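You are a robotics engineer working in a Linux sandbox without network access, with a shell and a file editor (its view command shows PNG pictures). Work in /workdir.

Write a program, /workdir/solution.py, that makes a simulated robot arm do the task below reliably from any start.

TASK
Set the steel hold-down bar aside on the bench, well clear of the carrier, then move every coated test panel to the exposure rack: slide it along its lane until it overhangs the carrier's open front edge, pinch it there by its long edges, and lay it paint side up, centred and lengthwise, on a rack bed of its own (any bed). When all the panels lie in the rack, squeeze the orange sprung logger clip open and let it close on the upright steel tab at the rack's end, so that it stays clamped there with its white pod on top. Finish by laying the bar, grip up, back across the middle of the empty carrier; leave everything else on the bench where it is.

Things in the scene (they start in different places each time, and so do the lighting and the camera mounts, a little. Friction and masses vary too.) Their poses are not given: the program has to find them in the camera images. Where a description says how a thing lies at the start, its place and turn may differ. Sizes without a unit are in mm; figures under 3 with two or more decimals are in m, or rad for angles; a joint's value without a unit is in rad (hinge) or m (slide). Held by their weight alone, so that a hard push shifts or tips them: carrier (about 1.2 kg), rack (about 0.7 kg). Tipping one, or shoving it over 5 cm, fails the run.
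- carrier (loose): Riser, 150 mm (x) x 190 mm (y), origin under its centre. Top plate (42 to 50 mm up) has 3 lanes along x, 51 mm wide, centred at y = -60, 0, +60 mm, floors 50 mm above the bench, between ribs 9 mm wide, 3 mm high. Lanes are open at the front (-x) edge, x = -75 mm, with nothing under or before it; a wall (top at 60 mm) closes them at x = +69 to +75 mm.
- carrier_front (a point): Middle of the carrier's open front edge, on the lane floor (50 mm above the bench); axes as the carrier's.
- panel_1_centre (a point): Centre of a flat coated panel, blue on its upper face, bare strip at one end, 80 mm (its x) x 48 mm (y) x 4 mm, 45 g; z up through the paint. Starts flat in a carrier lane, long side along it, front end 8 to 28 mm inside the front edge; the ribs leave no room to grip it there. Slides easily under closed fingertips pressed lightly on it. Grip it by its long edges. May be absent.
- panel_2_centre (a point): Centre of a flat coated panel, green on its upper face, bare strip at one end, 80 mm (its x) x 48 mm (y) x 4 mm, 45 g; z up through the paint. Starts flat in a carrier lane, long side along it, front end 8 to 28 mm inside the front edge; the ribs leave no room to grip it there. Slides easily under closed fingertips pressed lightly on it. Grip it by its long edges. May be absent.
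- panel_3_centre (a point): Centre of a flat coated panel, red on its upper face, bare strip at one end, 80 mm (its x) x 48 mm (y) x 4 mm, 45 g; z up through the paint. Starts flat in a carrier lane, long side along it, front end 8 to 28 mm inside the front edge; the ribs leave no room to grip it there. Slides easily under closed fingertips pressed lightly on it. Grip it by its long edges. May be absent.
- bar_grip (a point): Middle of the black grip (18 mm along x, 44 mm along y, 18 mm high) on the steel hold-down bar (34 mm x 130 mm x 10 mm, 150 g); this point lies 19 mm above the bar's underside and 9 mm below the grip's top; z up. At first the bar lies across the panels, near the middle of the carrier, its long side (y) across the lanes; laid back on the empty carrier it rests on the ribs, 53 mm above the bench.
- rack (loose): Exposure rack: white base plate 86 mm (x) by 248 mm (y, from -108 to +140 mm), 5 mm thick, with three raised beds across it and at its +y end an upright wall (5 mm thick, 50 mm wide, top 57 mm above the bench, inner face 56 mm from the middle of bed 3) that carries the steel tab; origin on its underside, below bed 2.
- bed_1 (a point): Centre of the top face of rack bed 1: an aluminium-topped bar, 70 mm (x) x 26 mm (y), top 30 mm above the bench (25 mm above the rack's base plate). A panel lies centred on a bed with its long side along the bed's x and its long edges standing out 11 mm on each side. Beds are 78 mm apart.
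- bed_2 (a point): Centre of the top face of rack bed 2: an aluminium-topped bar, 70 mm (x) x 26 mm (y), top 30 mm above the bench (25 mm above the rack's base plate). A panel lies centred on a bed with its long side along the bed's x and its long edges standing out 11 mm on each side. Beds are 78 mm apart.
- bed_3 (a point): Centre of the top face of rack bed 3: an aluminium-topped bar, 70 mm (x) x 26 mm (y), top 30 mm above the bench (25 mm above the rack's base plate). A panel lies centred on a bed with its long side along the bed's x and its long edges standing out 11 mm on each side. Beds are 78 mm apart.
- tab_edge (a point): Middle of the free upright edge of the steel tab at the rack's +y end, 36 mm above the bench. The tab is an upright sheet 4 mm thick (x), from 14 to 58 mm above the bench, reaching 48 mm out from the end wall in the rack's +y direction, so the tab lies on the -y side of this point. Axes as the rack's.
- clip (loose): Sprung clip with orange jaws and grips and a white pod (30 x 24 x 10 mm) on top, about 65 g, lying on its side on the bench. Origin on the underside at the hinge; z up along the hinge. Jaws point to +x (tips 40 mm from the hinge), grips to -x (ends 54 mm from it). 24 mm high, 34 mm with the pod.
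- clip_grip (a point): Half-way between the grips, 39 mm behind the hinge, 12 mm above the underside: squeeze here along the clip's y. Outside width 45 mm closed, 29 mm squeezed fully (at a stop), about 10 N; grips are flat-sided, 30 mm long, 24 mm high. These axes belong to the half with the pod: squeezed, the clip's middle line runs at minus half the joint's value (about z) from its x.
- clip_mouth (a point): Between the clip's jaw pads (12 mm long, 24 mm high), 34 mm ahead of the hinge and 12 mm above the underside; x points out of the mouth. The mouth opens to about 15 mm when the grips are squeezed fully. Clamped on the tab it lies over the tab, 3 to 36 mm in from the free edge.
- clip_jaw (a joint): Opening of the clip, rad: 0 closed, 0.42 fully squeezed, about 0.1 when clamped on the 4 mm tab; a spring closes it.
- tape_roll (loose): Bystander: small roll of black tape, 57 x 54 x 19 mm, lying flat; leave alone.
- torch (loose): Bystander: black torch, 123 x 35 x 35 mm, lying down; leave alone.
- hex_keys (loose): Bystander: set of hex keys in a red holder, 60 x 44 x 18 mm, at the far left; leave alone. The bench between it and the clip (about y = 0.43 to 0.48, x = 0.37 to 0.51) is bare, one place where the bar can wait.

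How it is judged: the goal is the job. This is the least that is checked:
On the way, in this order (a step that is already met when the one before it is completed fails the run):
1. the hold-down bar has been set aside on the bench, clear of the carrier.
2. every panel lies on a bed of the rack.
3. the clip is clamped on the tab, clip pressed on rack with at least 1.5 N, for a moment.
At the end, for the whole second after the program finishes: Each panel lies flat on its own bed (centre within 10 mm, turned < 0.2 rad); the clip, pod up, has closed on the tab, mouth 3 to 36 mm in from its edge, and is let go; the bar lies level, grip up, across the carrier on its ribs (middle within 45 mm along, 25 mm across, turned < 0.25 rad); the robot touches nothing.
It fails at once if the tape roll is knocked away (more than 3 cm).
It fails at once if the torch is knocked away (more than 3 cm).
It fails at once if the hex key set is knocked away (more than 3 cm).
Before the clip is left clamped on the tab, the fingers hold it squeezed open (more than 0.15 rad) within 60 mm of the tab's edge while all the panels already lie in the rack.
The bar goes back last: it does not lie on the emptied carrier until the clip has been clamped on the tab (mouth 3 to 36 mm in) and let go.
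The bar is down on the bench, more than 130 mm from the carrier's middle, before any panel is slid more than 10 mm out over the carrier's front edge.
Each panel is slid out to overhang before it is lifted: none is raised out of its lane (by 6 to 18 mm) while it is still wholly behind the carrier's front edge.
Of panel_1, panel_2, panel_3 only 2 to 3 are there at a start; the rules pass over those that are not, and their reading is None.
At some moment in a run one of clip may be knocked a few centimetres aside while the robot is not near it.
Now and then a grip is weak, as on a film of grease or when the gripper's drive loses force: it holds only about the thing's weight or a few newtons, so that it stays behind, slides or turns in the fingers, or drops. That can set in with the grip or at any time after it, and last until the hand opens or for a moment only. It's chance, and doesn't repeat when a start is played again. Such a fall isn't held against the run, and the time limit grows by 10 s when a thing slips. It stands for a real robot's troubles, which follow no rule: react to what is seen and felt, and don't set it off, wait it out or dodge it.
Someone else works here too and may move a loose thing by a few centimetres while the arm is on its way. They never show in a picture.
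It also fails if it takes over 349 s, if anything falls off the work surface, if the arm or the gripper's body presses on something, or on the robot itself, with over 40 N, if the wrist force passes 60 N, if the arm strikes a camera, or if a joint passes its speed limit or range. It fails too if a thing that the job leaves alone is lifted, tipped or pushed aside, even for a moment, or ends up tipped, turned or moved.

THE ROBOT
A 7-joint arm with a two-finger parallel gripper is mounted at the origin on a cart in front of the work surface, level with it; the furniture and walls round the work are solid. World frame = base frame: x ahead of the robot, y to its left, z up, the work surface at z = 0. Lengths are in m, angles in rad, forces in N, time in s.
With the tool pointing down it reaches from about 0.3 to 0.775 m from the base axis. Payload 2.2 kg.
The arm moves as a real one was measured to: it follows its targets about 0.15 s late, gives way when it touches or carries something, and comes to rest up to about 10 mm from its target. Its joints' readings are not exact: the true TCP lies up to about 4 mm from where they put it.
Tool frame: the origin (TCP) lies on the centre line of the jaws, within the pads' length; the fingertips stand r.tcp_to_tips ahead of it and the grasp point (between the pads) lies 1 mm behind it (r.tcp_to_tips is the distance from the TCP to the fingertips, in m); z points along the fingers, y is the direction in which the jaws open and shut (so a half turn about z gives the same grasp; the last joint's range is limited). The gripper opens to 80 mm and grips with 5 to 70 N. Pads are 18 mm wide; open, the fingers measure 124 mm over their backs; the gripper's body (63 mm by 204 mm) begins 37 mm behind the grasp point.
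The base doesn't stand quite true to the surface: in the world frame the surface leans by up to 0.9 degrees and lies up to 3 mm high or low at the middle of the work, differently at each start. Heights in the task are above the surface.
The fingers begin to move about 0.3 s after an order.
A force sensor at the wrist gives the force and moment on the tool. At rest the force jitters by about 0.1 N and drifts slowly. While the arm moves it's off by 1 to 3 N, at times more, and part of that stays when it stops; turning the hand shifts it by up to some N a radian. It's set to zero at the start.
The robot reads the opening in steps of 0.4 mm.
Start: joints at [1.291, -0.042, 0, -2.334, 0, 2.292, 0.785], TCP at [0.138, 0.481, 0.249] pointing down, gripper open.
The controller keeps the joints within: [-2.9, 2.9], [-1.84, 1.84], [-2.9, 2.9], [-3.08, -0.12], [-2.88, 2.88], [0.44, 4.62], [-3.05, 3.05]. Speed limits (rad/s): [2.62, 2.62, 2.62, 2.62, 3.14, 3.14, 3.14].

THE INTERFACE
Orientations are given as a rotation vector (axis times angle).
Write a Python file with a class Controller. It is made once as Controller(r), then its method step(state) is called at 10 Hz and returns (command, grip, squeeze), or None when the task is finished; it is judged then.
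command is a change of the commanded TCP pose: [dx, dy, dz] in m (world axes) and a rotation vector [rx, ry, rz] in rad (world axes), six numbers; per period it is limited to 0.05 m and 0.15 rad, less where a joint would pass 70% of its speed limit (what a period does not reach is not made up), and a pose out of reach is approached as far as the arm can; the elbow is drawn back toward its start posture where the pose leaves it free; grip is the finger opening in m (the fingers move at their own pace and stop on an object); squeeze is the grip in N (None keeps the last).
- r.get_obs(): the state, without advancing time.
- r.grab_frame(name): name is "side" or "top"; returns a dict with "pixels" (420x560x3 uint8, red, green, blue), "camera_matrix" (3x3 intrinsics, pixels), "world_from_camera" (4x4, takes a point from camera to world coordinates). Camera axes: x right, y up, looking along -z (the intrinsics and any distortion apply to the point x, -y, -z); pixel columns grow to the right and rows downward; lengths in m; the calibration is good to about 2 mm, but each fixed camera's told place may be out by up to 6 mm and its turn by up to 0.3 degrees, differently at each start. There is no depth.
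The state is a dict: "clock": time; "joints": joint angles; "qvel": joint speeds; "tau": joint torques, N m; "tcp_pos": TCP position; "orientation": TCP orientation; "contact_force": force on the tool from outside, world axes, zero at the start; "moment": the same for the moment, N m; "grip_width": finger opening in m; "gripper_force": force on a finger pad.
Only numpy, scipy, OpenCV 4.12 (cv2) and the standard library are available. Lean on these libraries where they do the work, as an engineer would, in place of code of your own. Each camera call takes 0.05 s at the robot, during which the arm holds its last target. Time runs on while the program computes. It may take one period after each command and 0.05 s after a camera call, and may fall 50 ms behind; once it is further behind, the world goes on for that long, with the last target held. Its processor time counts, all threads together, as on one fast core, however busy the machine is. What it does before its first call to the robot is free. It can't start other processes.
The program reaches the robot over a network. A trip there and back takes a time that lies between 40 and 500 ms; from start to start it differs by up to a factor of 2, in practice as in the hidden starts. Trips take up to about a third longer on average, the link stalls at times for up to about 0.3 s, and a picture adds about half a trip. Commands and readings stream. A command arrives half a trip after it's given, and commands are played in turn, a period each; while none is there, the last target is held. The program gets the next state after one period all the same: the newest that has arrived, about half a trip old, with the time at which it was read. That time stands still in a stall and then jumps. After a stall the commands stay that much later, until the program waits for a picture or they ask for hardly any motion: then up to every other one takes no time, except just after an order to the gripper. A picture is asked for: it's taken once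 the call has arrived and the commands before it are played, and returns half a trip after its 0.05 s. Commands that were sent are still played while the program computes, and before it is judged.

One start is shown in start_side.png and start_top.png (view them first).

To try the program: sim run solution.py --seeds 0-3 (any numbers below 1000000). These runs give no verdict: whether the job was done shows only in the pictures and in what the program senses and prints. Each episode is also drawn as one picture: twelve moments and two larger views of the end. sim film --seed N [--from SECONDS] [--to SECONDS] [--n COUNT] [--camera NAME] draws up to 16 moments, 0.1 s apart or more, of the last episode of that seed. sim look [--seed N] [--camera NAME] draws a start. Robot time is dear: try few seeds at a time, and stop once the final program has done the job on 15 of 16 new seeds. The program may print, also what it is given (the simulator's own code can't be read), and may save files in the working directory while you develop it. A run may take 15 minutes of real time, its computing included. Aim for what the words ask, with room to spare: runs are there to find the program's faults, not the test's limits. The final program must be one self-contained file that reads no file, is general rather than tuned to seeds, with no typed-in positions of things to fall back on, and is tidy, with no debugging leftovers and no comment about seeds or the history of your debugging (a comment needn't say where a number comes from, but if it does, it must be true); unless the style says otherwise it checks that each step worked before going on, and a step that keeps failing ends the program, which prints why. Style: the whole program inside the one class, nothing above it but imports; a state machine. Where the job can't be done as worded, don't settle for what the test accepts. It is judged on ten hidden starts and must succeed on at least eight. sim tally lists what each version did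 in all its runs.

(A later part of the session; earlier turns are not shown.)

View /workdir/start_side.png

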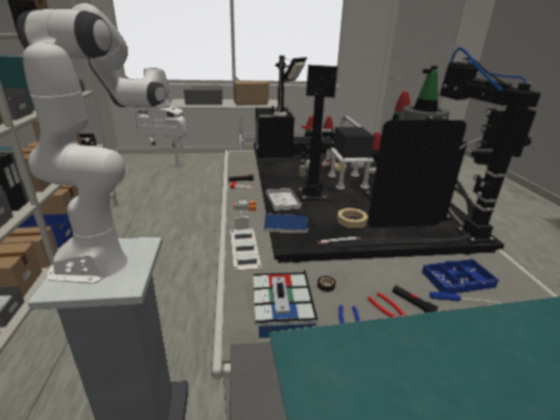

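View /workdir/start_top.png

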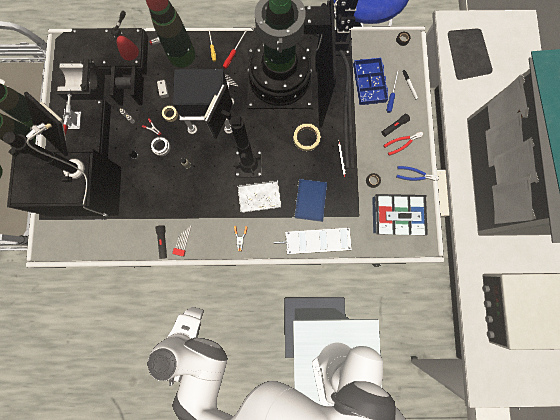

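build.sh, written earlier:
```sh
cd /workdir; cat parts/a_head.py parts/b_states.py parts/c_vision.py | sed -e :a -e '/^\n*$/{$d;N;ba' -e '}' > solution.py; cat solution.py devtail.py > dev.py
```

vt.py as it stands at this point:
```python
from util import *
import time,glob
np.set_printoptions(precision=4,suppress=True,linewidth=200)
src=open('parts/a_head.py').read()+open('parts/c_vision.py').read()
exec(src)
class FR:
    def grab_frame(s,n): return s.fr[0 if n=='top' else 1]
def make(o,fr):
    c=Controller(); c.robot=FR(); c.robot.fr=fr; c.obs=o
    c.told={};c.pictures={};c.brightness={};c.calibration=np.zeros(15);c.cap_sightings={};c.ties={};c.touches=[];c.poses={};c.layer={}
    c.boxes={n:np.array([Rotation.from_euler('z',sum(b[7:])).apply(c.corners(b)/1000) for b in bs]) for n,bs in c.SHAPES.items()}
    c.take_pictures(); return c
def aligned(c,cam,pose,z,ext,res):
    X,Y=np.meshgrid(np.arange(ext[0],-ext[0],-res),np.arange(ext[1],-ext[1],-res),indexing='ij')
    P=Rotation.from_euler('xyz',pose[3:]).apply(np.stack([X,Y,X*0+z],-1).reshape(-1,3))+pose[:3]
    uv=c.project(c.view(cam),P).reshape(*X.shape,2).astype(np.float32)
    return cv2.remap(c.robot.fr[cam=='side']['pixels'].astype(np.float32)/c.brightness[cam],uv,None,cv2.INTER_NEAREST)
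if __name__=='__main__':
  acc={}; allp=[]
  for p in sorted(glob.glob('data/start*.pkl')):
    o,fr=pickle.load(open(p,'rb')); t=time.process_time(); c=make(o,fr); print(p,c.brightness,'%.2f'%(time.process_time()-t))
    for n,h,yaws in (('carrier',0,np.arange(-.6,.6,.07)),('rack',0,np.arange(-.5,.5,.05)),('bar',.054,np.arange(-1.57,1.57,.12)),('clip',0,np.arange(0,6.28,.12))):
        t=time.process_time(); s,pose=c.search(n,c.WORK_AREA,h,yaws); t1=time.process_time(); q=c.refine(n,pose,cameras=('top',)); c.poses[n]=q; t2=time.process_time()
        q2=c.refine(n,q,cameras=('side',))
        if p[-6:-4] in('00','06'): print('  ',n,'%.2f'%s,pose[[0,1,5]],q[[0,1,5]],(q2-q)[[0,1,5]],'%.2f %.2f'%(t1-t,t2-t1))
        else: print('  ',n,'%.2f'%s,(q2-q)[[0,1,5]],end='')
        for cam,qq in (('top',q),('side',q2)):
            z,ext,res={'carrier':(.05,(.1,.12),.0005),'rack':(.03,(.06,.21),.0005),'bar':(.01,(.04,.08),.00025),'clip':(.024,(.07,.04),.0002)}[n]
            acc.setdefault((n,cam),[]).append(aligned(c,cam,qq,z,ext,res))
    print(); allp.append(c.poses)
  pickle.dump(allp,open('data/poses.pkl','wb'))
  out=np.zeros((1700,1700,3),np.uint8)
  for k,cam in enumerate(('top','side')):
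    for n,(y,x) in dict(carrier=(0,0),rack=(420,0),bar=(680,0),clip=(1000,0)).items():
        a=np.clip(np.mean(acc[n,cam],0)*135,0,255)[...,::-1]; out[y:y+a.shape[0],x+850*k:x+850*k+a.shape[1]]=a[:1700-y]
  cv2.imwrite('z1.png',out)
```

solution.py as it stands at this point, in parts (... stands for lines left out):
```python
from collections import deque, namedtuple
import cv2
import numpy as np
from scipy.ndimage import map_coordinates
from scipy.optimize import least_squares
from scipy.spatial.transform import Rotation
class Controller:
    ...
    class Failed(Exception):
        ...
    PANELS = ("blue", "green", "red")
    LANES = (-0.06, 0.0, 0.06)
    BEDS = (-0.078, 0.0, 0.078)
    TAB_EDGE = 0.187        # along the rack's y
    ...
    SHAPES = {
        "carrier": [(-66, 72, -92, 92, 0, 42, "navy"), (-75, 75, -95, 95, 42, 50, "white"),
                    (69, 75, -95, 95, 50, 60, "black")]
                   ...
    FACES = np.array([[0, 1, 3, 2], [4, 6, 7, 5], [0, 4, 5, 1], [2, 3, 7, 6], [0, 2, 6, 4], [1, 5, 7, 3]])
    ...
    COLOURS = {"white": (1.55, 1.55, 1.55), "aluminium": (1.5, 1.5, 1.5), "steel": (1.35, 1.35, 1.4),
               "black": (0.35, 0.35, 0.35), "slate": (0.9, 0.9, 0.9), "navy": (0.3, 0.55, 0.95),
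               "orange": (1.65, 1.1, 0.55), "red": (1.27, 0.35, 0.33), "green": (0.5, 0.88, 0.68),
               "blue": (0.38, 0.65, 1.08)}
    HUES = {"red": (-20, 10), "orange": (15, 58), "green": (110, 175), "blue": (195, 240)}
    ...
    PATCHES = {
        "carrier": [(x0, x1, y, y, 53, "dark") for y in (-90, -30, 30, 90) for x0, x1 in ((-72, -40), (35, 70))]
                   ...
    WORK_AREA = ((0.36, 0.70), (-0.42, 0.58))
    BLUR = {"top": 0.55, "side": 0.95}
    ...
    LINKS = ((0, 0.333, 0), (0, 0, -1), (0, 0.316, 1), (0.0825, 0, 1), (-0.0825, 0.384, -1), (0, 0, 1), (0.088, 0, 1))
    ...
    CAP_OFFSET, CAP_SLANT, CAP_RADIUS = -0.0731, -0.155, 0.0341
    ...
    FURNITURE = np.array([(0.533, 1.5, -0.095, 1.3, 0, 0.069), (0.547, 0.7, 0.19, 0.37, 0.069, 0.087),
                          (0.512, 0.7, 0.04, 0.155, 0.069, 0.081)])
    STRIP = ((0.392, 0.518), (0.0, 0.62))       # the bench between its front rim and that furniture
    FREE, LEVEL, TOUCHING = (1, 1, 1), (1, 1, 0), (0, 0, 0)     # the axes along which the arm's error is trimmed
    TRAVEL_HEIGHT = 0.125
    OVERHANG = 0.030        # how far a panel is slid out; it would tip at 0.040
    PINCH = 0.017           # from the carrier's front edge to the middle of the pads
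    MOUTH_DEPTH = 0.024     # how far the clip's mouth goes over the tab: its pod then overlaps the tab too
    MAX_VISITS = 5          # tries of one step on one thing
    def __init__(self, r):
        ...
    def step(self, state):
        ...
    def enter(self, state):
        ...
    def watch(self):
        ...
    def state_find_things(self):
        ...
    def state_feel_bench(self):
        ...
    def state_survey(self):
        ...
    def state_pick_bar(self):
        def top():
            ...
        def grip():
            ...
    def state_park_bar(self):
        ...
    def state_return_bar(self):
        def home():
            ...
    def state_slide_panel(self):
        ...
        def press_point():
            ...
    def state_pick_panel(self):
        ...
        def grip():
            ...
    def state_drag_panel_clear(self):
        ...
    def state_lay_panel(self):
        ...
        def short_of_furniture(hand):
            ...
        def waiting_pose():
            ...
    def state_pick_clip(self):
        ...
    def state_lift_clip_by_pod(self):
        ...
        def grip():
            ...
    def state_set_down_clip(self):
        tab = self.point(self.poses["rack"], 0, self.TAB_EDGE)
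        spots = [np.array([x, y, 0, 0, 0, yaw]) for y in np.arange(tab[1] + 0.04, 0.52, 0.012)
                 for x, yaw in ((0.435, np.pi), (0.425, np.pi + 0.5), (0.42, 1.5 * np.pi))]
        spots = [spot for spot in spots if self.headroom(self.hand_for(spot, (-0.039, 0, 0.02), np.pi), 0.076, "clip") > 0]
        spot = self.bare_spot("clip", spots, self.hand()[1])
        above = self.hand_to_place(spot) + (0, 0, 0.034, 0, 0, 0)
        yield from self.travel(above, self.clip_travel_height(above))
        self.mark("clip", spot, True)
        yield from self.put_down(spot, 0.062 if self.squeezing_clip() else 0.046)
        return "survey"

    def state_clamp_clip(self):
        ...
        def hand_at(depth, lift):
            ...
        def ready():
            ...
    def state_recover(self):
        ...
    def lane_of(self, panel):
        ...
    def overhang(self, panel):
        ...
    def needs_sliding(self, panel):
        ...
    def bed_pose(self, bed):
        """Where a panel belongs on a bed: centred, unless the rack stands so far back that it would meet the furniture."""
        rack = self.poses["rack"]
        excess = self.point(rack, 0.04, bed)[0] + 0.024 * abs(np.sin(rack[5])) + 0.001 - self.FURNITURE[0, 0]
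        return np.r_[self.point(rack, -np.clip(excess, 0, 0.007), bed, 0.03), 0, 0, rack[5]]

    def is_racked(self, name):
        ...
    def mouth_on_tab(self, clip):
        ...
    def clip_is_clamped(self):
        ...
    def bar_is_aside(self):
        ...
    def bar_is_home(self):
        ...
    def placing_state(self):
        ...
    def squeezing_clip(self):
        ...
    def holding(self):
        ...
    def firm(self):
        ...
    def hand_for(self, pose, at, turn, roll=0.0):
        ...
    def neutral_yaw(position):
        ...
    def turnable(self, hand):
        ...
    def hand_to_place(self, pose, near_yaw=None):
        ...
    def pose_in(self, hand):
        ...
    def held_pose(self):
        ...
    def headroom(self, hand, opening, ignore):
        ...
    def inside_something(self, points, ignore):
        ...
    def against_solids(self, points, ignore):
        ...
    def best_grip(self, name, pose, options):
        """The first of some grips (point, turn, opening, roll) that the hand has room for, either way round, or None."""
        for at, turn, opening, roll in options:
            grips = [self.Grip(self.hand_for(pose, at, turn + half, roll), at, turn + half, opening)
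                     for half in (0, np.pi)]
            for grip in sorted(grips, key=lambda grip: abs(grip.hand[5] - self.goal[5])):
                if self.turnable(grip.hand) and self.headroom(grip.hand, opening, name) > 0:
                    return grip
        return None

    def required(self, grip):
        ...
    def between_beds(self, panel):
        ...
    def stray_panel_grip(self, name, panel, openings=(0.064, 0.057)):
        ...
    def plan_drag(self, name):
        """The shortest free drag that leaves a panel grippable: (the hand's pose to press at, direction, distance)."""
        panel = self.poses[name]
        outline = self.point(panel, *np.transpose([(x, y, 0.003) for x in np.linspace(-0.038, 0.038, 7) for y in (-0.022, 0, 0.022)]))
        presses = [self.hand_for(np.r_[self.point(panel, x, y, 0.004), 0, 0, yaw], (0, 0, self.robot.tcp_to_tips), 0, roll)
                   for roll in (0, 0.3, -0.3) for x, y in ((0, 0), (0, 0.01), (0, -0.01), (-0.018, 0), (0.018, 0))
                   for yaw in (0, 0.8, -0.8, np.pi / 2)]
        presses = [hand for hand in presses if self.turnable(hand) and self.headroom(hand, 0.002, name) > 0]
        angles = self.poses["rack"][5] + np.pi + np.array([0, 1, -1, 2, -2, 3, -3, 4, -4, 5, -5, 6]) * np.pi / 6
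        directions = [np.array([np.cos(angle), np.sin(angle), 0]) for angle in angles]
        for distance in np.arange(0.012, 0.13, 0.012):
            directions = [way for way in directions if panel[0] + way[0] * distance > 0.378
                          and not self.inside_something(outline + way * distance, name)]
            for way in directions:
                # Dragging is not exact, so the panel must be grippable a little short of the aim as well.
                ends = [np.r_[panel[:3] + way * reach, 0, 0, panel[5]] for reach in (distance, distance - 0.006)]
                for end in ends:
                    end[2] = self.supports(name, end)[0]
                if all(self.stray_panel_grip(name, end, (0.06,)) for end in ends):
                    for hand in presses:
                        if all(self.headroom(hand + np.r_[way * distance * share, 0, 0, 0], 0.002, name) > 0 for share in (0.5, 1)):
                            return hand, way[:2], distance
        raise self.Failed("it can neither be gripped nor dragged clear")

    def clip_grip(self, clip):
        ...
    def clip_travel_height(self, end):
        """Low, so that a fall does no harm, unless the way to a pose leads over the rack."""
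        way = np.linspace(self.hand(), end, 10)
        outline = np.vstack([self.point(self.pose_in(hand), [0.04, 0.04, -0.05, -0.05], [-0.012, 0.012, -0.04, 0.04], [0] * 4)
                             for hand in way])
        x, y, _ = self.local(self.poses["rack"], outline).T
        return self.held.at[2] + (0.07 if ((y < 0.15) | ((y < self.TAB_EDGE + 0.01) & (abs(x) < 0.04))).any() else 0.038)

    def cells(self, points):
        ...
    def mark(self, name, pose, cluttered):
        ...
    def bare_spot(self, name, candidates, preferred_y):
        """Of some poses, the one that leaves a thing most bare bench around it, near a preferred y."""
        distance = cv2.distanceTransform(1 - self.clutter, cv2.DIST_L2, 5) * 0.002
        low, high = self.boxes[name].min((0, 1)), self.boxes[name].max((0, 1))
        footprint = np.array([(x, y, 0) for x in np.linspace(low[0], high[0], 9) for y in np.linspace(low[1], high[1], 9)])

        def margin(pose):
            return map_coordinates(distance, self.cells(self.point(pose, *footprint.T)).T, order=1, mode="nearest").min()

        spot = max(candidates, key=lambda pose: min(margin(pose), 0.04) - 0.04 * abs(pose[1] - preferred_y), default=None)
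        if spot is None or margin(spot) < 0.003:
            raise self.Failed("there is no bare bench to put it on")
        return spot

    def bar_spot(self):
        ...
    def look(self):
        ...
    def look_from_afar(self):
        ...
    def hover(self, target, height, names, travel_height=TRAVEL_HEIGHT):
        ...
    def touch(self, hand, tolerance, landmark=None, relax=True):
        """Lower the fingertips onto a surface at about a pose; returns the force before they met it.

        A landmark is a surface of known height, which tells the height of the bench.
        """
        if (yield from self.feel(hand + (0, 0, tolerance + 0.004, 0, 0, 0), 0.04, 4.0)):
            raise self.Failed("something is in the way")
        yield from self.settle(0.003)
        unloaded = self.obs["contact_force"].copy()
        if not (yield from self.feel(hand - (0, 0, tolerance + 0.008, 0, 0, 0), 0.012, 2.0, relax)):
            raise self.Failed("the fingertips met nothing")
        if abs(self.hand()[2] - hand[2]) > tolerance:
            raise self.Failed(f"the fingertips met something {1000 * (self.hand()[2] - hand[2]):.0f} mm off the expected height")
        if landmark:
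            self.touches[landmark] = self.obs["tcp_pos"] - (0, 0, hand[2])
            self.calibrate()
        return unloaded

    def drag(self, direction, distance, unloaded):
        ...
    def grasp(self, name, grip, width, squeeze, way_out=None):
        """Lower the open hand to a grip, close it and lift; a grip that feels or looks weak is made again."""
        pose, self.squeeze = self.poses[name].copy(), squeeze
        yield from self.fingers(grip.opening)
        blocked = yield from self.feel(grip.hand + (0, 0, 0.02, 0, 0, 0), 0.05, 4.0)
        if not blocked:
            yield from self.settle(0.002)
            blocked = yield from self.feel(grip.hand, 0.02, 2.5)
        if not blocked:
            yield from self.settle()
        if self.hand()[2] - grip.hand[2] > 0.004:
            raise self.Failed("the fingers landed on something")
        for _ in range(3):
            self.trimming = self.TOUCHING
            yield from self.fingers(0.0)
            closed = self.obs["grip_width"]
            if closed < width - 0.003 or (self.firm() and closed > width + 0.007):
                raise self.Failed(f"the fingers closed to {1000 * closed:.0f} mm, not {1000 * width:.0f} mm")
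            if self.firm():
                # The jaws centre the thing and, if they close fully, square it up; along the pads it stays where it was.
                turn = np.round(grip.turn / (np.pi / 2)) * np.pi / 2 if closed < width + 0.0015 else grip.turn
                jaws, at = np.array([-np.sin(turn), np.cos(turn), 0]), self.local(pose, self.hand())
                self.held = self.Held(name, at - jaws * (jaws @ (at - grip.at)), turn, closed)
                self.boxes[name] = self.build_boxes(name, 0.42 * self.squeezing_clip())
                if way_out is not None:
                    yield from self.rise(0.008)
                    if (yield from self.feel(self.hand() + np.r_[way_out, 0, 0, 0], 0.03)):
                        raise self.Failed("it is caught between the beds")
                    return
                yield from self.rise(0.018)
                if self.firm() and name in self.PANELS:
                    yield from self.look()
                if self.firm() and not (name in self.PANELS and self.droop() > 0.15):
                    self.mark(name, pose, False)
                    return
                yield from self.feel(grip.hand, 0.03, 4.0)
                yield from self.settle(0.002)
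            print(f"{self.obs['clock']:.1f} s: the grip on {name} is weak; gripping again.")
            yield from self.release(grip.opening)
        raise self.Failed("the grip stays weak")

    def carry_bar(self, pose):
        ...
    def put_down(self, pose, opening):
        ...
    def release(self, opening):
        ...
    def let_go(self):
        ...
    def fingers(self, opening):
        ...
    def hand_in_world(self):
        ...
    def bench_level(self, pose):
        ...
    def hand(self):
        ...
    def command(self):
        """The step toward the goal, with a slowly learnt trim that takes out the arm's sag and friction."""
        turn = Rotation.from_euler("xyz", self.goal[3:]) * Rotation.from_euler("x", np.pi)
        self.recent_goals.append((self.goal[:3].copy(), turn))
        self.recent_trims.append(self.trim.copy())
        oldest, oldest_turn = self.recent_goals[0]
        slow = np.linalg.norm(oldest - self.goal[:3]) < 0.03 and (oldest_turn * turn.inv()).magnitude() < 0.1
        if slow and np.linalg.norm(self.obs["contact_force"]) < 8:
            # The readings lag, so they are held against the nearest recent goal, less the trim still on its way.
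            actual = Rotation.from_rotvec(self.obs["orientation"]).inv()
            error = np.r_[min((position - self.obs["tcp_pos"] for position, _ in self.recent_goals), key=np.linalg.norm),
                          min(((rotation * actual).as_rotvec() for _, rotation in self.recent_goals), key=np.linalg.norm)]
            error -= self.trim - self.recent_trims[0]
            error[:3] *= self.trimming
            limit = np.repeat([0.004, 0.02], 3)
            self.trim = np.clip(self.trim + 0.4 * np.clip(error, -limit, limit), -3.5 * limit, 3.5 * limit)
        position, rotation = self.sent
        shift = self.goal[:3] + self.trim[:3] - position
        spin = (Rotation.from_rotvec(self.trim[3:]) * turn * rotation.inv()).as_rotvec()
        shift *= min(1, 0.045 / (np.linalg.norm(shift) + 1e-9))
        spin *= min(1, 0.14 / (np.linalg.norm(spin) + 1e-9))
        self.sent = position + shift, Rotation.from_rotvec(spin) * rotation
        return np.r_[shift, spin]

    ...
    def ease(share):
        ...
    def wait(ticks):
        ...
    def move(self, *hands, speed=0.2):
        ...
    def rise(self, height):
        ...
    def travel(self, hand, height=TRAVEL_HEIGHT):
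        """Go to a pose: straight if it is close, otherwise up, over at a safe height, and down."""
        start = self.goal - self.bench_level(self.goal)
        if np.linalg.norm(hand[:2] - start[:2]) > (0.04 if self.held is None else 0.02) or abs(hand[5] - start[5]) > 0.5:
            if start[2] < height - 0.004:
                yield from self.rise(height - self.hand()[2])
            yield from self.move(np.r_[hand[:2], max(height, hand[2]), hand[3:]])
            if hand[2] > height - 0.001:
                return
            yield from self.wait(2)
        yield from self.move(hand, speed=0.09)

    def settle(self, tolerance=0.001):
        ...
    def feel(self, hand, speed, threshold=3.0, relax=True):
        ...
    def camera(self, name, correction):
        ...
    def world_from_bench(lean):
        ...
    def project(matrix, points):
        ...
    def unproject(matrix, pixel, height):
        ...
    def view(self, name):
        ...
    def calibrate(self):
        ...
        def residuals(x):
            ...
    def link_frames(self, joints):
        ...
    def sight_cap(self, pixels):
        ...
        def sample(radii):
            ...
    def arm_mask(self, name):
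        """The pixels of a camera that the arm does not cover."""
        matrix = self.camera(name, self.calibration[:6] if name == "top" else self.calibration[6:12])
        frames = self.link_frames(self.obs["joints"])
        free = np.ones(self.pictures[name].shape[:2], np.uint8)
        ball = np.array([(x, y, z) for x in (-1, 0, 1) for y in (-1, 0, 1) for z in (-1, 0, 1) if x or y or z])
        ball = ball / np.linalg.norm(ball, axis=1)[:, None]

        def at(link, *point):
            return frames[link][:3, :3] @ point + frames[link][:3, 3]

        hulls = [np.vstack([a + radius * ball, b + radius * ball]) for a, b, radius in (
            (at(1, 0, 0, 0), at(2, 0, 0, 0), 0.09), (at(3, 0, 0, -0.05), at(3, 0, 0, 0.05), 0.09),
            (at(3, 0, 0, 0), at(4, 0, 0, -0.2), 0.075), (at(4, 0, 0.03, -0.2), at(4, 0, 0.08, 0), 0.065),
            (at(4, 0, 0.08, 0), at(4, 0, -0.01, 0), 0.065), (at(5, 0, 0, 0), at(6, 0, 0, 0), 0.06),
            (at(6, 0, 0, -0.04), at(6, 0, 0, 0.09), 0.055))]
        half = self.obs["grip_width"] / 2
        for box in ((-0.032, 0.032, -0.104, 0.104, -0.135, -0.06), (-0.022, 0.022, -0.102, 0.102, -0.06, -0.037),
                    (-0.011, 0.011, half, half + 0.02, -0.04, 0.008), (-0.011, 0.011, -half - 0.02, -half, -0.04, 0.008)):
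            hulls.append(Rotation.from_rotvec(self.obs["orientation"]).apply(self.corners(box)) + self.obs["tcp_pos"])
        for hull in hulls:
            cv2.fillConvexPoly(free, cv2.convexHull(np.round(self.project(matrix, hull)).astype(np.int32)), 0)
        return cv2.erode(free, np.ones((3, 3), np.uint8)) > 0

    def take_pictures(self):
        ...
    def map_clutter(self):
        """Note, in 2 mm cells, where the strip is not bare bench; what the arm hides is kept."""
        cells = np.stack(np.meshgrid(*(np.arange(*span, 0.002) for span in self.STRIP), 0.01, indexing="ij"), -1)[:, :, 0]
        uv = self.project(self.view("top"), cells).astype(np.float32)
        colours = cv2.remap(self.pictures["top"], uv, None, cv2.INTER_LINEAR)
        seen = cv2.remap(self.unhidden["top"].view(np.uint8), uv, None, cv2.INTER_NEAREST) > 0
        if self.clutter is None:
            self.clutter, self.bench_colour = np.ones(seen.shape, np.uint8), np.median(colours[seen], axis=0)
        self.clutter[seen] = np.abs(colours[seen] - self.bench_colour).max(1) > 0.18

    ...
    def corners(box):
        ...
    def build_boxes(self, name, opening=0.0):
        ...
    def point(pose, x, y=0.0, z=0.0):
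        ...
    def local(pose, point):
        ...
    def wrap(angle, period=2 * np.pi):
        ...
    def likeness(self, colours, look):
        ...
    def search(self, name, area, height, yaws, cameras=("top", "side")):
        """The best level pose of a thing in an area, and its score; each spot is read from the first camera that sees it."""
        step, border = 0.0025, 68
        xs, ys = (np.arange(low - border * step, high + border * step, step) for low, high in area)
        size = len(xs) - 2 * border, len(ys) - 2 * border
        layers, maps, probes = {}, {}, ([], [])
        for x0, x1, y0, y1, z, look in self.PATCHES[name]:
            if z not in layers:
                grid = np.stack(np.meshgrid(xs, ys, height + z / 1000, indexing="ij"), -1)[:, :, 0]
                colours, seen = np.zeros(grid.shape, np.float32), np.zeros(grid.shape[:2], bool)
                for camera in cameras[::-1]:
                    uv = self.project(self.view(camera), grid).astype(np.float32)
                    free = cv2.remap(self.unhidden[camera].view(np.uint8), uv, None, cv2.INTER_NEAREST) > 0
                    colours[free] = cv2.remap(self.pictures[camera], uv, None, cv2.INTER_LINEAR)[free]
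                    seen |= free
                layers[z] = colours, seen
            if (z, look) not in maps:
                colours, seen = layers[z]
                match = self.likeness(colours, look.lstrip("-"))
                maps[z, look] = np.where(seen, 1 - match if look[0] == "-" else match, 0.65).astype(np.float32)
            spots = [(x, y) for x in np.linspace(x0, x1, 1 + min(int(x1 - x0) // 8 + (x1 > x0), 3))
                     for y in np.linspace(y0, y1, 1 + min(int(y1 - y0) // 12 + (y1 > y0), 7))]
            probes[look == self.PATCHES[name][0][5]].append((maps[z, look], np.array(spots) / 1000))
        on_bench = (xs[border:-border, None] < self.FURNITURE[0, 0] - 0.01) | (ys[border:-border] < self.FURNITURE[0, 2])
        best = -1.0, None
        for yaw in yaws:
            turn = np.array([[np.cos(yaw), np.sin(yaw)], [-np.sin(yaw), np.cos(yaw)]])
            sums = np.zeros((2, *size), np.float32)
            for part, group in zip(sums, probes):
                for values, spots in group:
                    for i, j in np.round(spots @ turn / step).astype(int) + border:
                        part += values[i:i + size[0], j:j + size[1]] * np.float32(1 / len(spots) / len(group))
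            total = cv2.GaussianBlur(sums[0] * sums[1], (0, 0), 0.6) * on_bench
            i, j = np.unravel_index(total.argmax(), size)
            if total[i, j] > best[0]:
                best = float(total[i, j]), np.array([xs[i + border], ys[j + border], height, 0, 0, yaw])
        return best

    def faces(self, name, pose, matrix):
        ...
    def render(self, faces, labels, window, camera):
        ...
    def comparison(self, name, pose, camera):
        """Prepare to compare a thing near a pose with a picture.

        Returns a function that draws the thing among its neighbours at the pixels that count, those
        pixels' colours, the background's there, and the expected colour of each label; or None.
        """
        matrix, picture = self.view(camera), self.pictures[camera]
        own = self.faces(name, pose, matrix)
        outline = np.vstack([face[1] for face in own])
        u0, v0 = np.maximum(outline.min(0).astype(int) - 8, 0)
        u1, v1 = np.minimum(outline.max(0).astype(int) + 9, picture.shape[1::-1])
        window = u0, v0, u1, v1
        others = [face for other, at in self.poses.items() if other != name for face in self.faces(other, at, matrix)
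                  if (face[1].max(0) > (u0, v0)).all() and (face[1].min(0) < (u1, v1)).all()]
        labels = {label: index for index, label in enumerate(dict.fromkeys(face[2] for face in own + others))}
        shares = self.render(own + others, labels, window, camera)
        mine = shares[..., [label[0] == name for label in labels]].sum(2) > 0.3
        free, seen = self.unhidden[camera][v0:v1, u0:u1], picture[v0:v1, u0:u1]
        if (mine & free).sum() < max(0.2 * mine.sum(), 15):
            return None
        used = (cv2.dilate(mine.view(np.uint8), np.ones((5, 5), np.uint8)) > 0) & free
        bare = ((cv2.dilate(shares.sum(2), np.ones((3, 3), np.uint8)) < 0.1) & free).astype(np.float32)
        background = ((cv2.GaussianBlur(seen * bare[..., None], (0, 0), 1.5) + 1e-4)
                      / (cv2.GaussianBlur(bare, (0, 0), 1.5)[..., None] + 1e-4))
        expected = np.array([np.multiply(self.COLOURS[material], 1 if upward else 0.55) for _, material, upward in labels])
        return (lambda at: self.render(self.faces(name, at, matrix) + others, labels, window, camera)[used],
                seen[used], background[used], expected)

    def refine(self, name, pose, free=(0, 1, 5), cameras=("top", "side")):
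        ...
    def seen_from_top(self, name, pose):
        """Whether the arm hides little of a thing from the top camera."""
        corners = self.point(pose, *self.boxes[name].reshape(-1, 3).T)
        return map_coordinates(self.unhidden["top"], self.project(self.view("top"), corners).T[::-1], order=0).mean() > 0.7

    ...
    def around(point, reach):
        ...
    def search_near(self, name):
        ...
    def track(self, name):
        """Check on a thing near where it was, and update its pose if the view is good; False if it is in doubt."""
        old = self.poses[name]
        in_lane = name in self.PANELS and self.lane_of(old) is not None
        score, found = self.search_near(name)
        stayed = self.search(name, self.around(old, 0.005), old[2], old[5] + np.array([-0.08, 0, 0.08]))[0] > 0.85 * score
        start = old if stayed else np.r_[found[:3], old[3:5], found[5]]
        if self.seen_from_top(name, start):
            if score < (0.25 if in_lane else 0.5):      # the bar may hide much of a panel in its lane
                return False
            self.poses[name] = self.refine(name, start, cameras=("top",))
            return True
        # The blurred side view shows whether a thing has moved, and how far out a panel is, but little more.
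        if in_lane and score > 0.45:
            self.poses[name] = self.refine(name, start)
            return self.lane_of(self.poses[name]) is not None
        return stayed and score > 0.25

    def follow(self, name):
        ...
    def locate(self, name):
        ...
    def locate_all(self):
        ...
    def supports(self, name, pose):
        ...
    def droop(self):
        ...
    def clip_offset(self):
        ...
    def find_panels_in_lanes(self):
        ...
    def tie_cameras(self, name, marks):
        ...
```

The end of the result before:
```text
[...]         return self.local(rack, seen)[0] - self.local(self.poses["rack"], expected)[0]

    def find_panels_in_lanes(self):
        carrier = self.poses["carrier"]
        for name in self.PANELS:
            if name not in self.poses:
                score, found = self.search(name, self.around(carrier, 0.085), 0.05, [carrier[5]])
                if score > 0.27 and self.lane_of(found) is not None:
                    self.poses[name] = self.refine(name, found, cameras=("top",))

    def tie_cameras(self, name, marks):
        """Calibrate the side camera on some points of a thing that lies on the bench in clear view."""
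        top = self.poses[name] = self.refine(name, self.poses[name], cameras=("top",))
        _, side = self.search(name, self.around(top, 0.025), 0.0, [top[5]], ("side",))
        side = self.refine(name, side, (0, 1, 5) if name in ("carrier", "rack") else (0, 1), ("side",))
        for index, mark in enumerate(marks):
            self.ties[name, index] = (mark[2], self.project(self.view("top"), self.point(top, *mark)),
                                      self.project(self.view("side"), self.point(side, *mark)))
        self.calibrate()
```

```bash
cd /workdir && cat > /tmp/tidy.py <<'E'
import re
def sub(f,pairs):
    t=open(f).read()
    for a,b in pairs:
        assert t.count(a)==1,(a,t.count(a))
        t=t.replace(a,b)
    open(f,'w').write(t)
sub('parts/b_states.py',[
('''        spots = [spot for spot in spots if self.headroom(self.hand_for(spot, (-0.039, 0, 0.02), np.pi), 0.076, "clip") > 0]
''','''        spots = [spot for spot in spots
                 if self.headroom(self.hand_for(spot, (-0.039, 0, 0.02), np.pi), 0.076, "clip") > 0]
'''),
('"""Where a panel belongs on a bed: centred, unless the rack stands so far back that it would meet the furniture."""',
 '"""Where a panel belongs on a bed: centred, unless it would meet the furniture there."""'),
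('"""The first of some grips (point, turn, opening, roll) that the hand has room for, either way round, or None."""',
 '"""The first of some grips (point, turn, opening, roll) that there is room for, either way round, or None."""'),
('''        outline = self.point(panel, *np.transpose([(x, y, 0.003) for x in np.linspace(-0.038, 0.038, 7) for y in (-0.022, 0, 0.022)]))
        presses = [self.hand_for(np.r_[self.point(panel, x, y, 0.004), 0, 0, yaw], (0, 0, self.robot.tcp_to_tips), 0, roll)
''','''        outline = [(x, y, 0.003) for x in np.linspace(-0.038, 0.038, 7) for y in (-0.022, 0, 0.022)]
        outline, tips = self.point(panel, *np.transpose(outline)), (0, 0, self.robot.tcp_to_tips)
        presses = [self.hand_for(np.r_[self.point(panel, x, y, 0.004), 0, 0, yaw], tips, 0, roll)
'''),
('''                        if all(self.headroom(hand + np.r_[way * distance * share, 0, 0, 0], 0.002, name) > 0 for share in (0.5, 1)):
''','''                        if all(self.headroom(hand + np.r_[way * distance * share, 0, 0, 0], 0.002, name) > 0
                               for share in (0.5, 1)):
'''),
('''        way = np.linspace(self.hand(), end, 10)
        outline = np.vstack([self.point(self.pose_in(hand), [0.04, 0.04, -0.05, -0.05], [-0.012, 0.012, -0.04, 0.04], [0] * 4)
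                             for hand in way])
        x, y, _ = self.local(self.poses["rack"], outline).T
        return self.held.at[2] + (0.07 if ((y < 0.15) | ((y < self.TAB_EDGE + 0.01) & (abs(x) < 0.04))).any() else 0.038)
''','''        outline = [0.04, 0.04, -0.05, -0.05], [-0.012, 0.012, -0.04, 0.04], [0] * 4
        swept = np.vstack([self.point(self.pose_in(hand), *outline) for hand in np.linspace(self.hand(), end, 10)])
        x, y, _ = self.local(self.poses["rack"], swept).T
        over_rack = ((y < 0.15) | ((y < self.TAB_EDGE + 0.01) & (abs(x) < 0.04))).any()
        return self.held.at[2] + (0.07 if over_rack else 0.038)
'''),
('''        footprint = np.array([(x, y, 0) for x in np.linspace(low[0], high[0], 9) for y in np.linspace(low[1], high[1], 9)])
''','''        footprint = np.array([(x, y, 0) for x in np.linspace(low[0], high[0], 9)
                              for y in np.linspace(low[1], high[1], 9)])
'''),
('''            return map_coordinates(distance, self.cells(self.point(pose, *footprint.T)).T, order=1, mode="nearest").min()

        spot = max(candidates, key=lambda pose: min(margin(pose), 0.04) - 0.04 * abs(pose[1] - preferred_y), default=None)
''','''            cells = self.cells(self.point(pose, *footprint.T))
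            return map_coordinates(distance, cells.T, order=1, mode="nearest").min()

        spot = max(candidates, default=None,
                   key=lambda pose: min(margin(pose), 0.04) - 0.04 * abs(pose[1] - preferred_y))
'''),
('''        if abs(self.hand()[2] - hand[2]) > tolerance:
            raise self.Failed(f"the fingertips met something {1000 * (self.hand()[2] - hand[2]):.0f} mm off the expected height")
''','''        error = self.hand()[2] - hand[2]
        if abs(error) > tolerance:
            raise self.Failed(f"the fingertips met something {1000 * error:.0f} mm off the expected height")
'''),
('# The jaws centre the thing and, if they close fully, square it up; along the pads it stays where it was.',
 '# The jaws centre the thing and, if they close fully, square it up; along the pads it stays put.'),
('''            error = np.r_[min((position - self.obs["tcp_pos"] for position, _ in self.recent_goals), key=np.linalg.norm),
                          min(((rotation * actual).as_rotvec() for _, rotation in self.recent_goals), key=np.linalg.norm)]
''','''            shifts = [position - self.obs["tcp_pos"] for position, _ in self.recent_goals]
            spins = [(rotation * actual).as_rotvec() for _, rotation in self.recent_goals]
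            error = np.r_[min(shifts, key=np.linalg.norm), min(spins, key=np.linalg.norm)]
'''),
('''        if np.linalg.norm(hand[:2] - start[:2]) > (0.04 if self.held is None else 0.02) or abs(hand[5] - start[5]) > 0.5:
''','''        close = 0.04 if self.held is None else 0.02
        if np.linalg.norm(hand[:2] - start[:2]) > close or abs(hand[5] - start[5]) > 0.5:
'''),
])
sub('parts/c_vision.py',[
('''                    (-0.011, 0.011, half, half + 0.02, -0.04, 0.008), (-0.011, 0.011, -half - 0.02, -half, -0.04, 0.008)):
''','''                    (-0.011, 0.011, half, half + 0.02, -0.04, 0.008),
                    (-0.011, 0.011, -half - 0.02, -half, -0.04, 0.008)):
'''),
('''        cells = np.stack(np.meshgrid(*(np.arange(*span, 0.002) for span in self.STRIP), 0.01, indexing="ij"), -1)[:, :, 0]
''','''        xs, ys = (np.arange(*span, 0.002) for span in self.STRIP)
        cells = np.stack(np.meshgrid(xs, ys, 0.01, indexing="ij"), -1)[:, :, 0]
'''),
('"""The best level pose of a thing in an area, and its score; each spot is read from the first camera that sees it."""',
 '"""The score and pose of a level thing\'s best match in an area; a spot is read from the first camera seeing it."""'),
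('''        on_bench = (xs[border:-border, None] < self.FURNITURE[0, 0] - 0.01) | (ys[border:-border] < self.FURNITURE[0, 2])
''','''        front, _, end = self.FURNITURE[0, :3]
        on_bench = (xs[border:-border, None] < front - 0.01) | (ys[border:-border] < end)
'''),
('''        expected = np.array([np.multiply(self.COLOURS[material], 1 if upward else 0.55) for _, material, upward in labels])
''','''        expected = np.array([np.multiply(self.COLOURS[material], 1 if upward else 0.55)
                             for _, material, upward in labels])
'''),
('''        return map_coordinates(self.unhidden["top"], self.project(self.view("top"), corners).T[::-1], order=0).mean() > 0.7
''','''        pixels = self.project(self.view("top"), corners)
        return map_coordinates(self.unhidden["top"], pixels.T[::-1], order=0).mean() > 0.7
'''),
('''        stayed = self.search(name, self.around(old, 0.005), old[2], old[5] + np.array([-0.08, 0, 0.08]))[0] > 0.85 * score
''','''        old_score, _ = self.search(name, self.around(old, 0.005), old[2], old[5] + np.array([-0.08, 0, 0.08]))
        stayed = old_score > 0.85 * score
'''),
])
sub('parts/c_vision.py',[('"""The score and pose of a level thing\'s best match in an area; a spot is read from the first camera seeing it."""',
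'"""Score and pose of a level thing\'s best match in an area; the first camera that sees a spot is used."""')])
E
python3 /tmp/tidy.py; bash build.sh; awk 'length>120 {print FILENAME":"FNR": "$0}' solution.py; python3 -c "import solution"; wc -l solution.py
python3 - <<'E'
import re
t=open('/workdir/solution.py').read()
for n in re.findall(r'def (\w+)',t)+re.findall(r'^    ([A-Z_]+)\b',t,re.M):
    if len(re.findall(r'\b'+n+r'\b',t))<2 and not n.startswith('state_'): print('unused',n)
E
sim tally | tail -30
```

```text
1359 solution.py
unused __init__
version 1, probe.py: 2 runs, on seeds 0-1; peak wrist force 0 N, highest fall 0 mm, largest shift of a thing to be left alone 0 mm
version 2, probe.py: 12 runs, on seeds 2-13; peak wrist force 0 N, highest fall 0 mm, largest shift of a thing to be left alone 0 mm
version 3, probe2.py: 1 runs, on seeds 0; peak wrist force 14 N, highest fall 0 mm, largest shift of a thing to be left alone 0 mm
version 4, probe3.py: 1 runs, on seeds 1; peak wrist force 1 N, highest fall 0 mm, largest shift of a thing to be left alone 0 mm
version 5, probe4.py: 1 runs, on seeds 13; peak wrist force 60 N, highest fall 0 mm, largest shift of a thing to be left alone 0 mm
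version 6, dev.py: 1 runs, on seeds 0; peak wrist force 12 N, highest fall 1 mm, largest shift of a thing to be left alone 0 mm
version 7, dev.py: 4 runs, on seeds 1-4; peak wrist force 12 N, highest fall 16 mm, largest shift of a thing to be left alone 0 mm
version 8, dev.py: 4 runs, on seeds 1-4; peak wrist force 13 N, highest fall 0 mm, largest shift of a thing to be left alone 0 mm
version 9, dev_drop.py: 4 runs, on seeds 5-8; peak wrist force 11 N, highest fall 892 mm, largest shift of a thing to be left alone 0 mm
version 10, dev_drop.py: 4 runs, on seeds 5-8; peak wrist force 14 N, highest fall 48 mm, largest shift of a thing to be left alone 0 mm
version 11, dev.py: 5 runs, on seeds 5,9-12; peak wrist force 12 N, highest fall 0 mm, largest shift of a thing to be left alone 0 mm
The program as it stands hasn't run.
```

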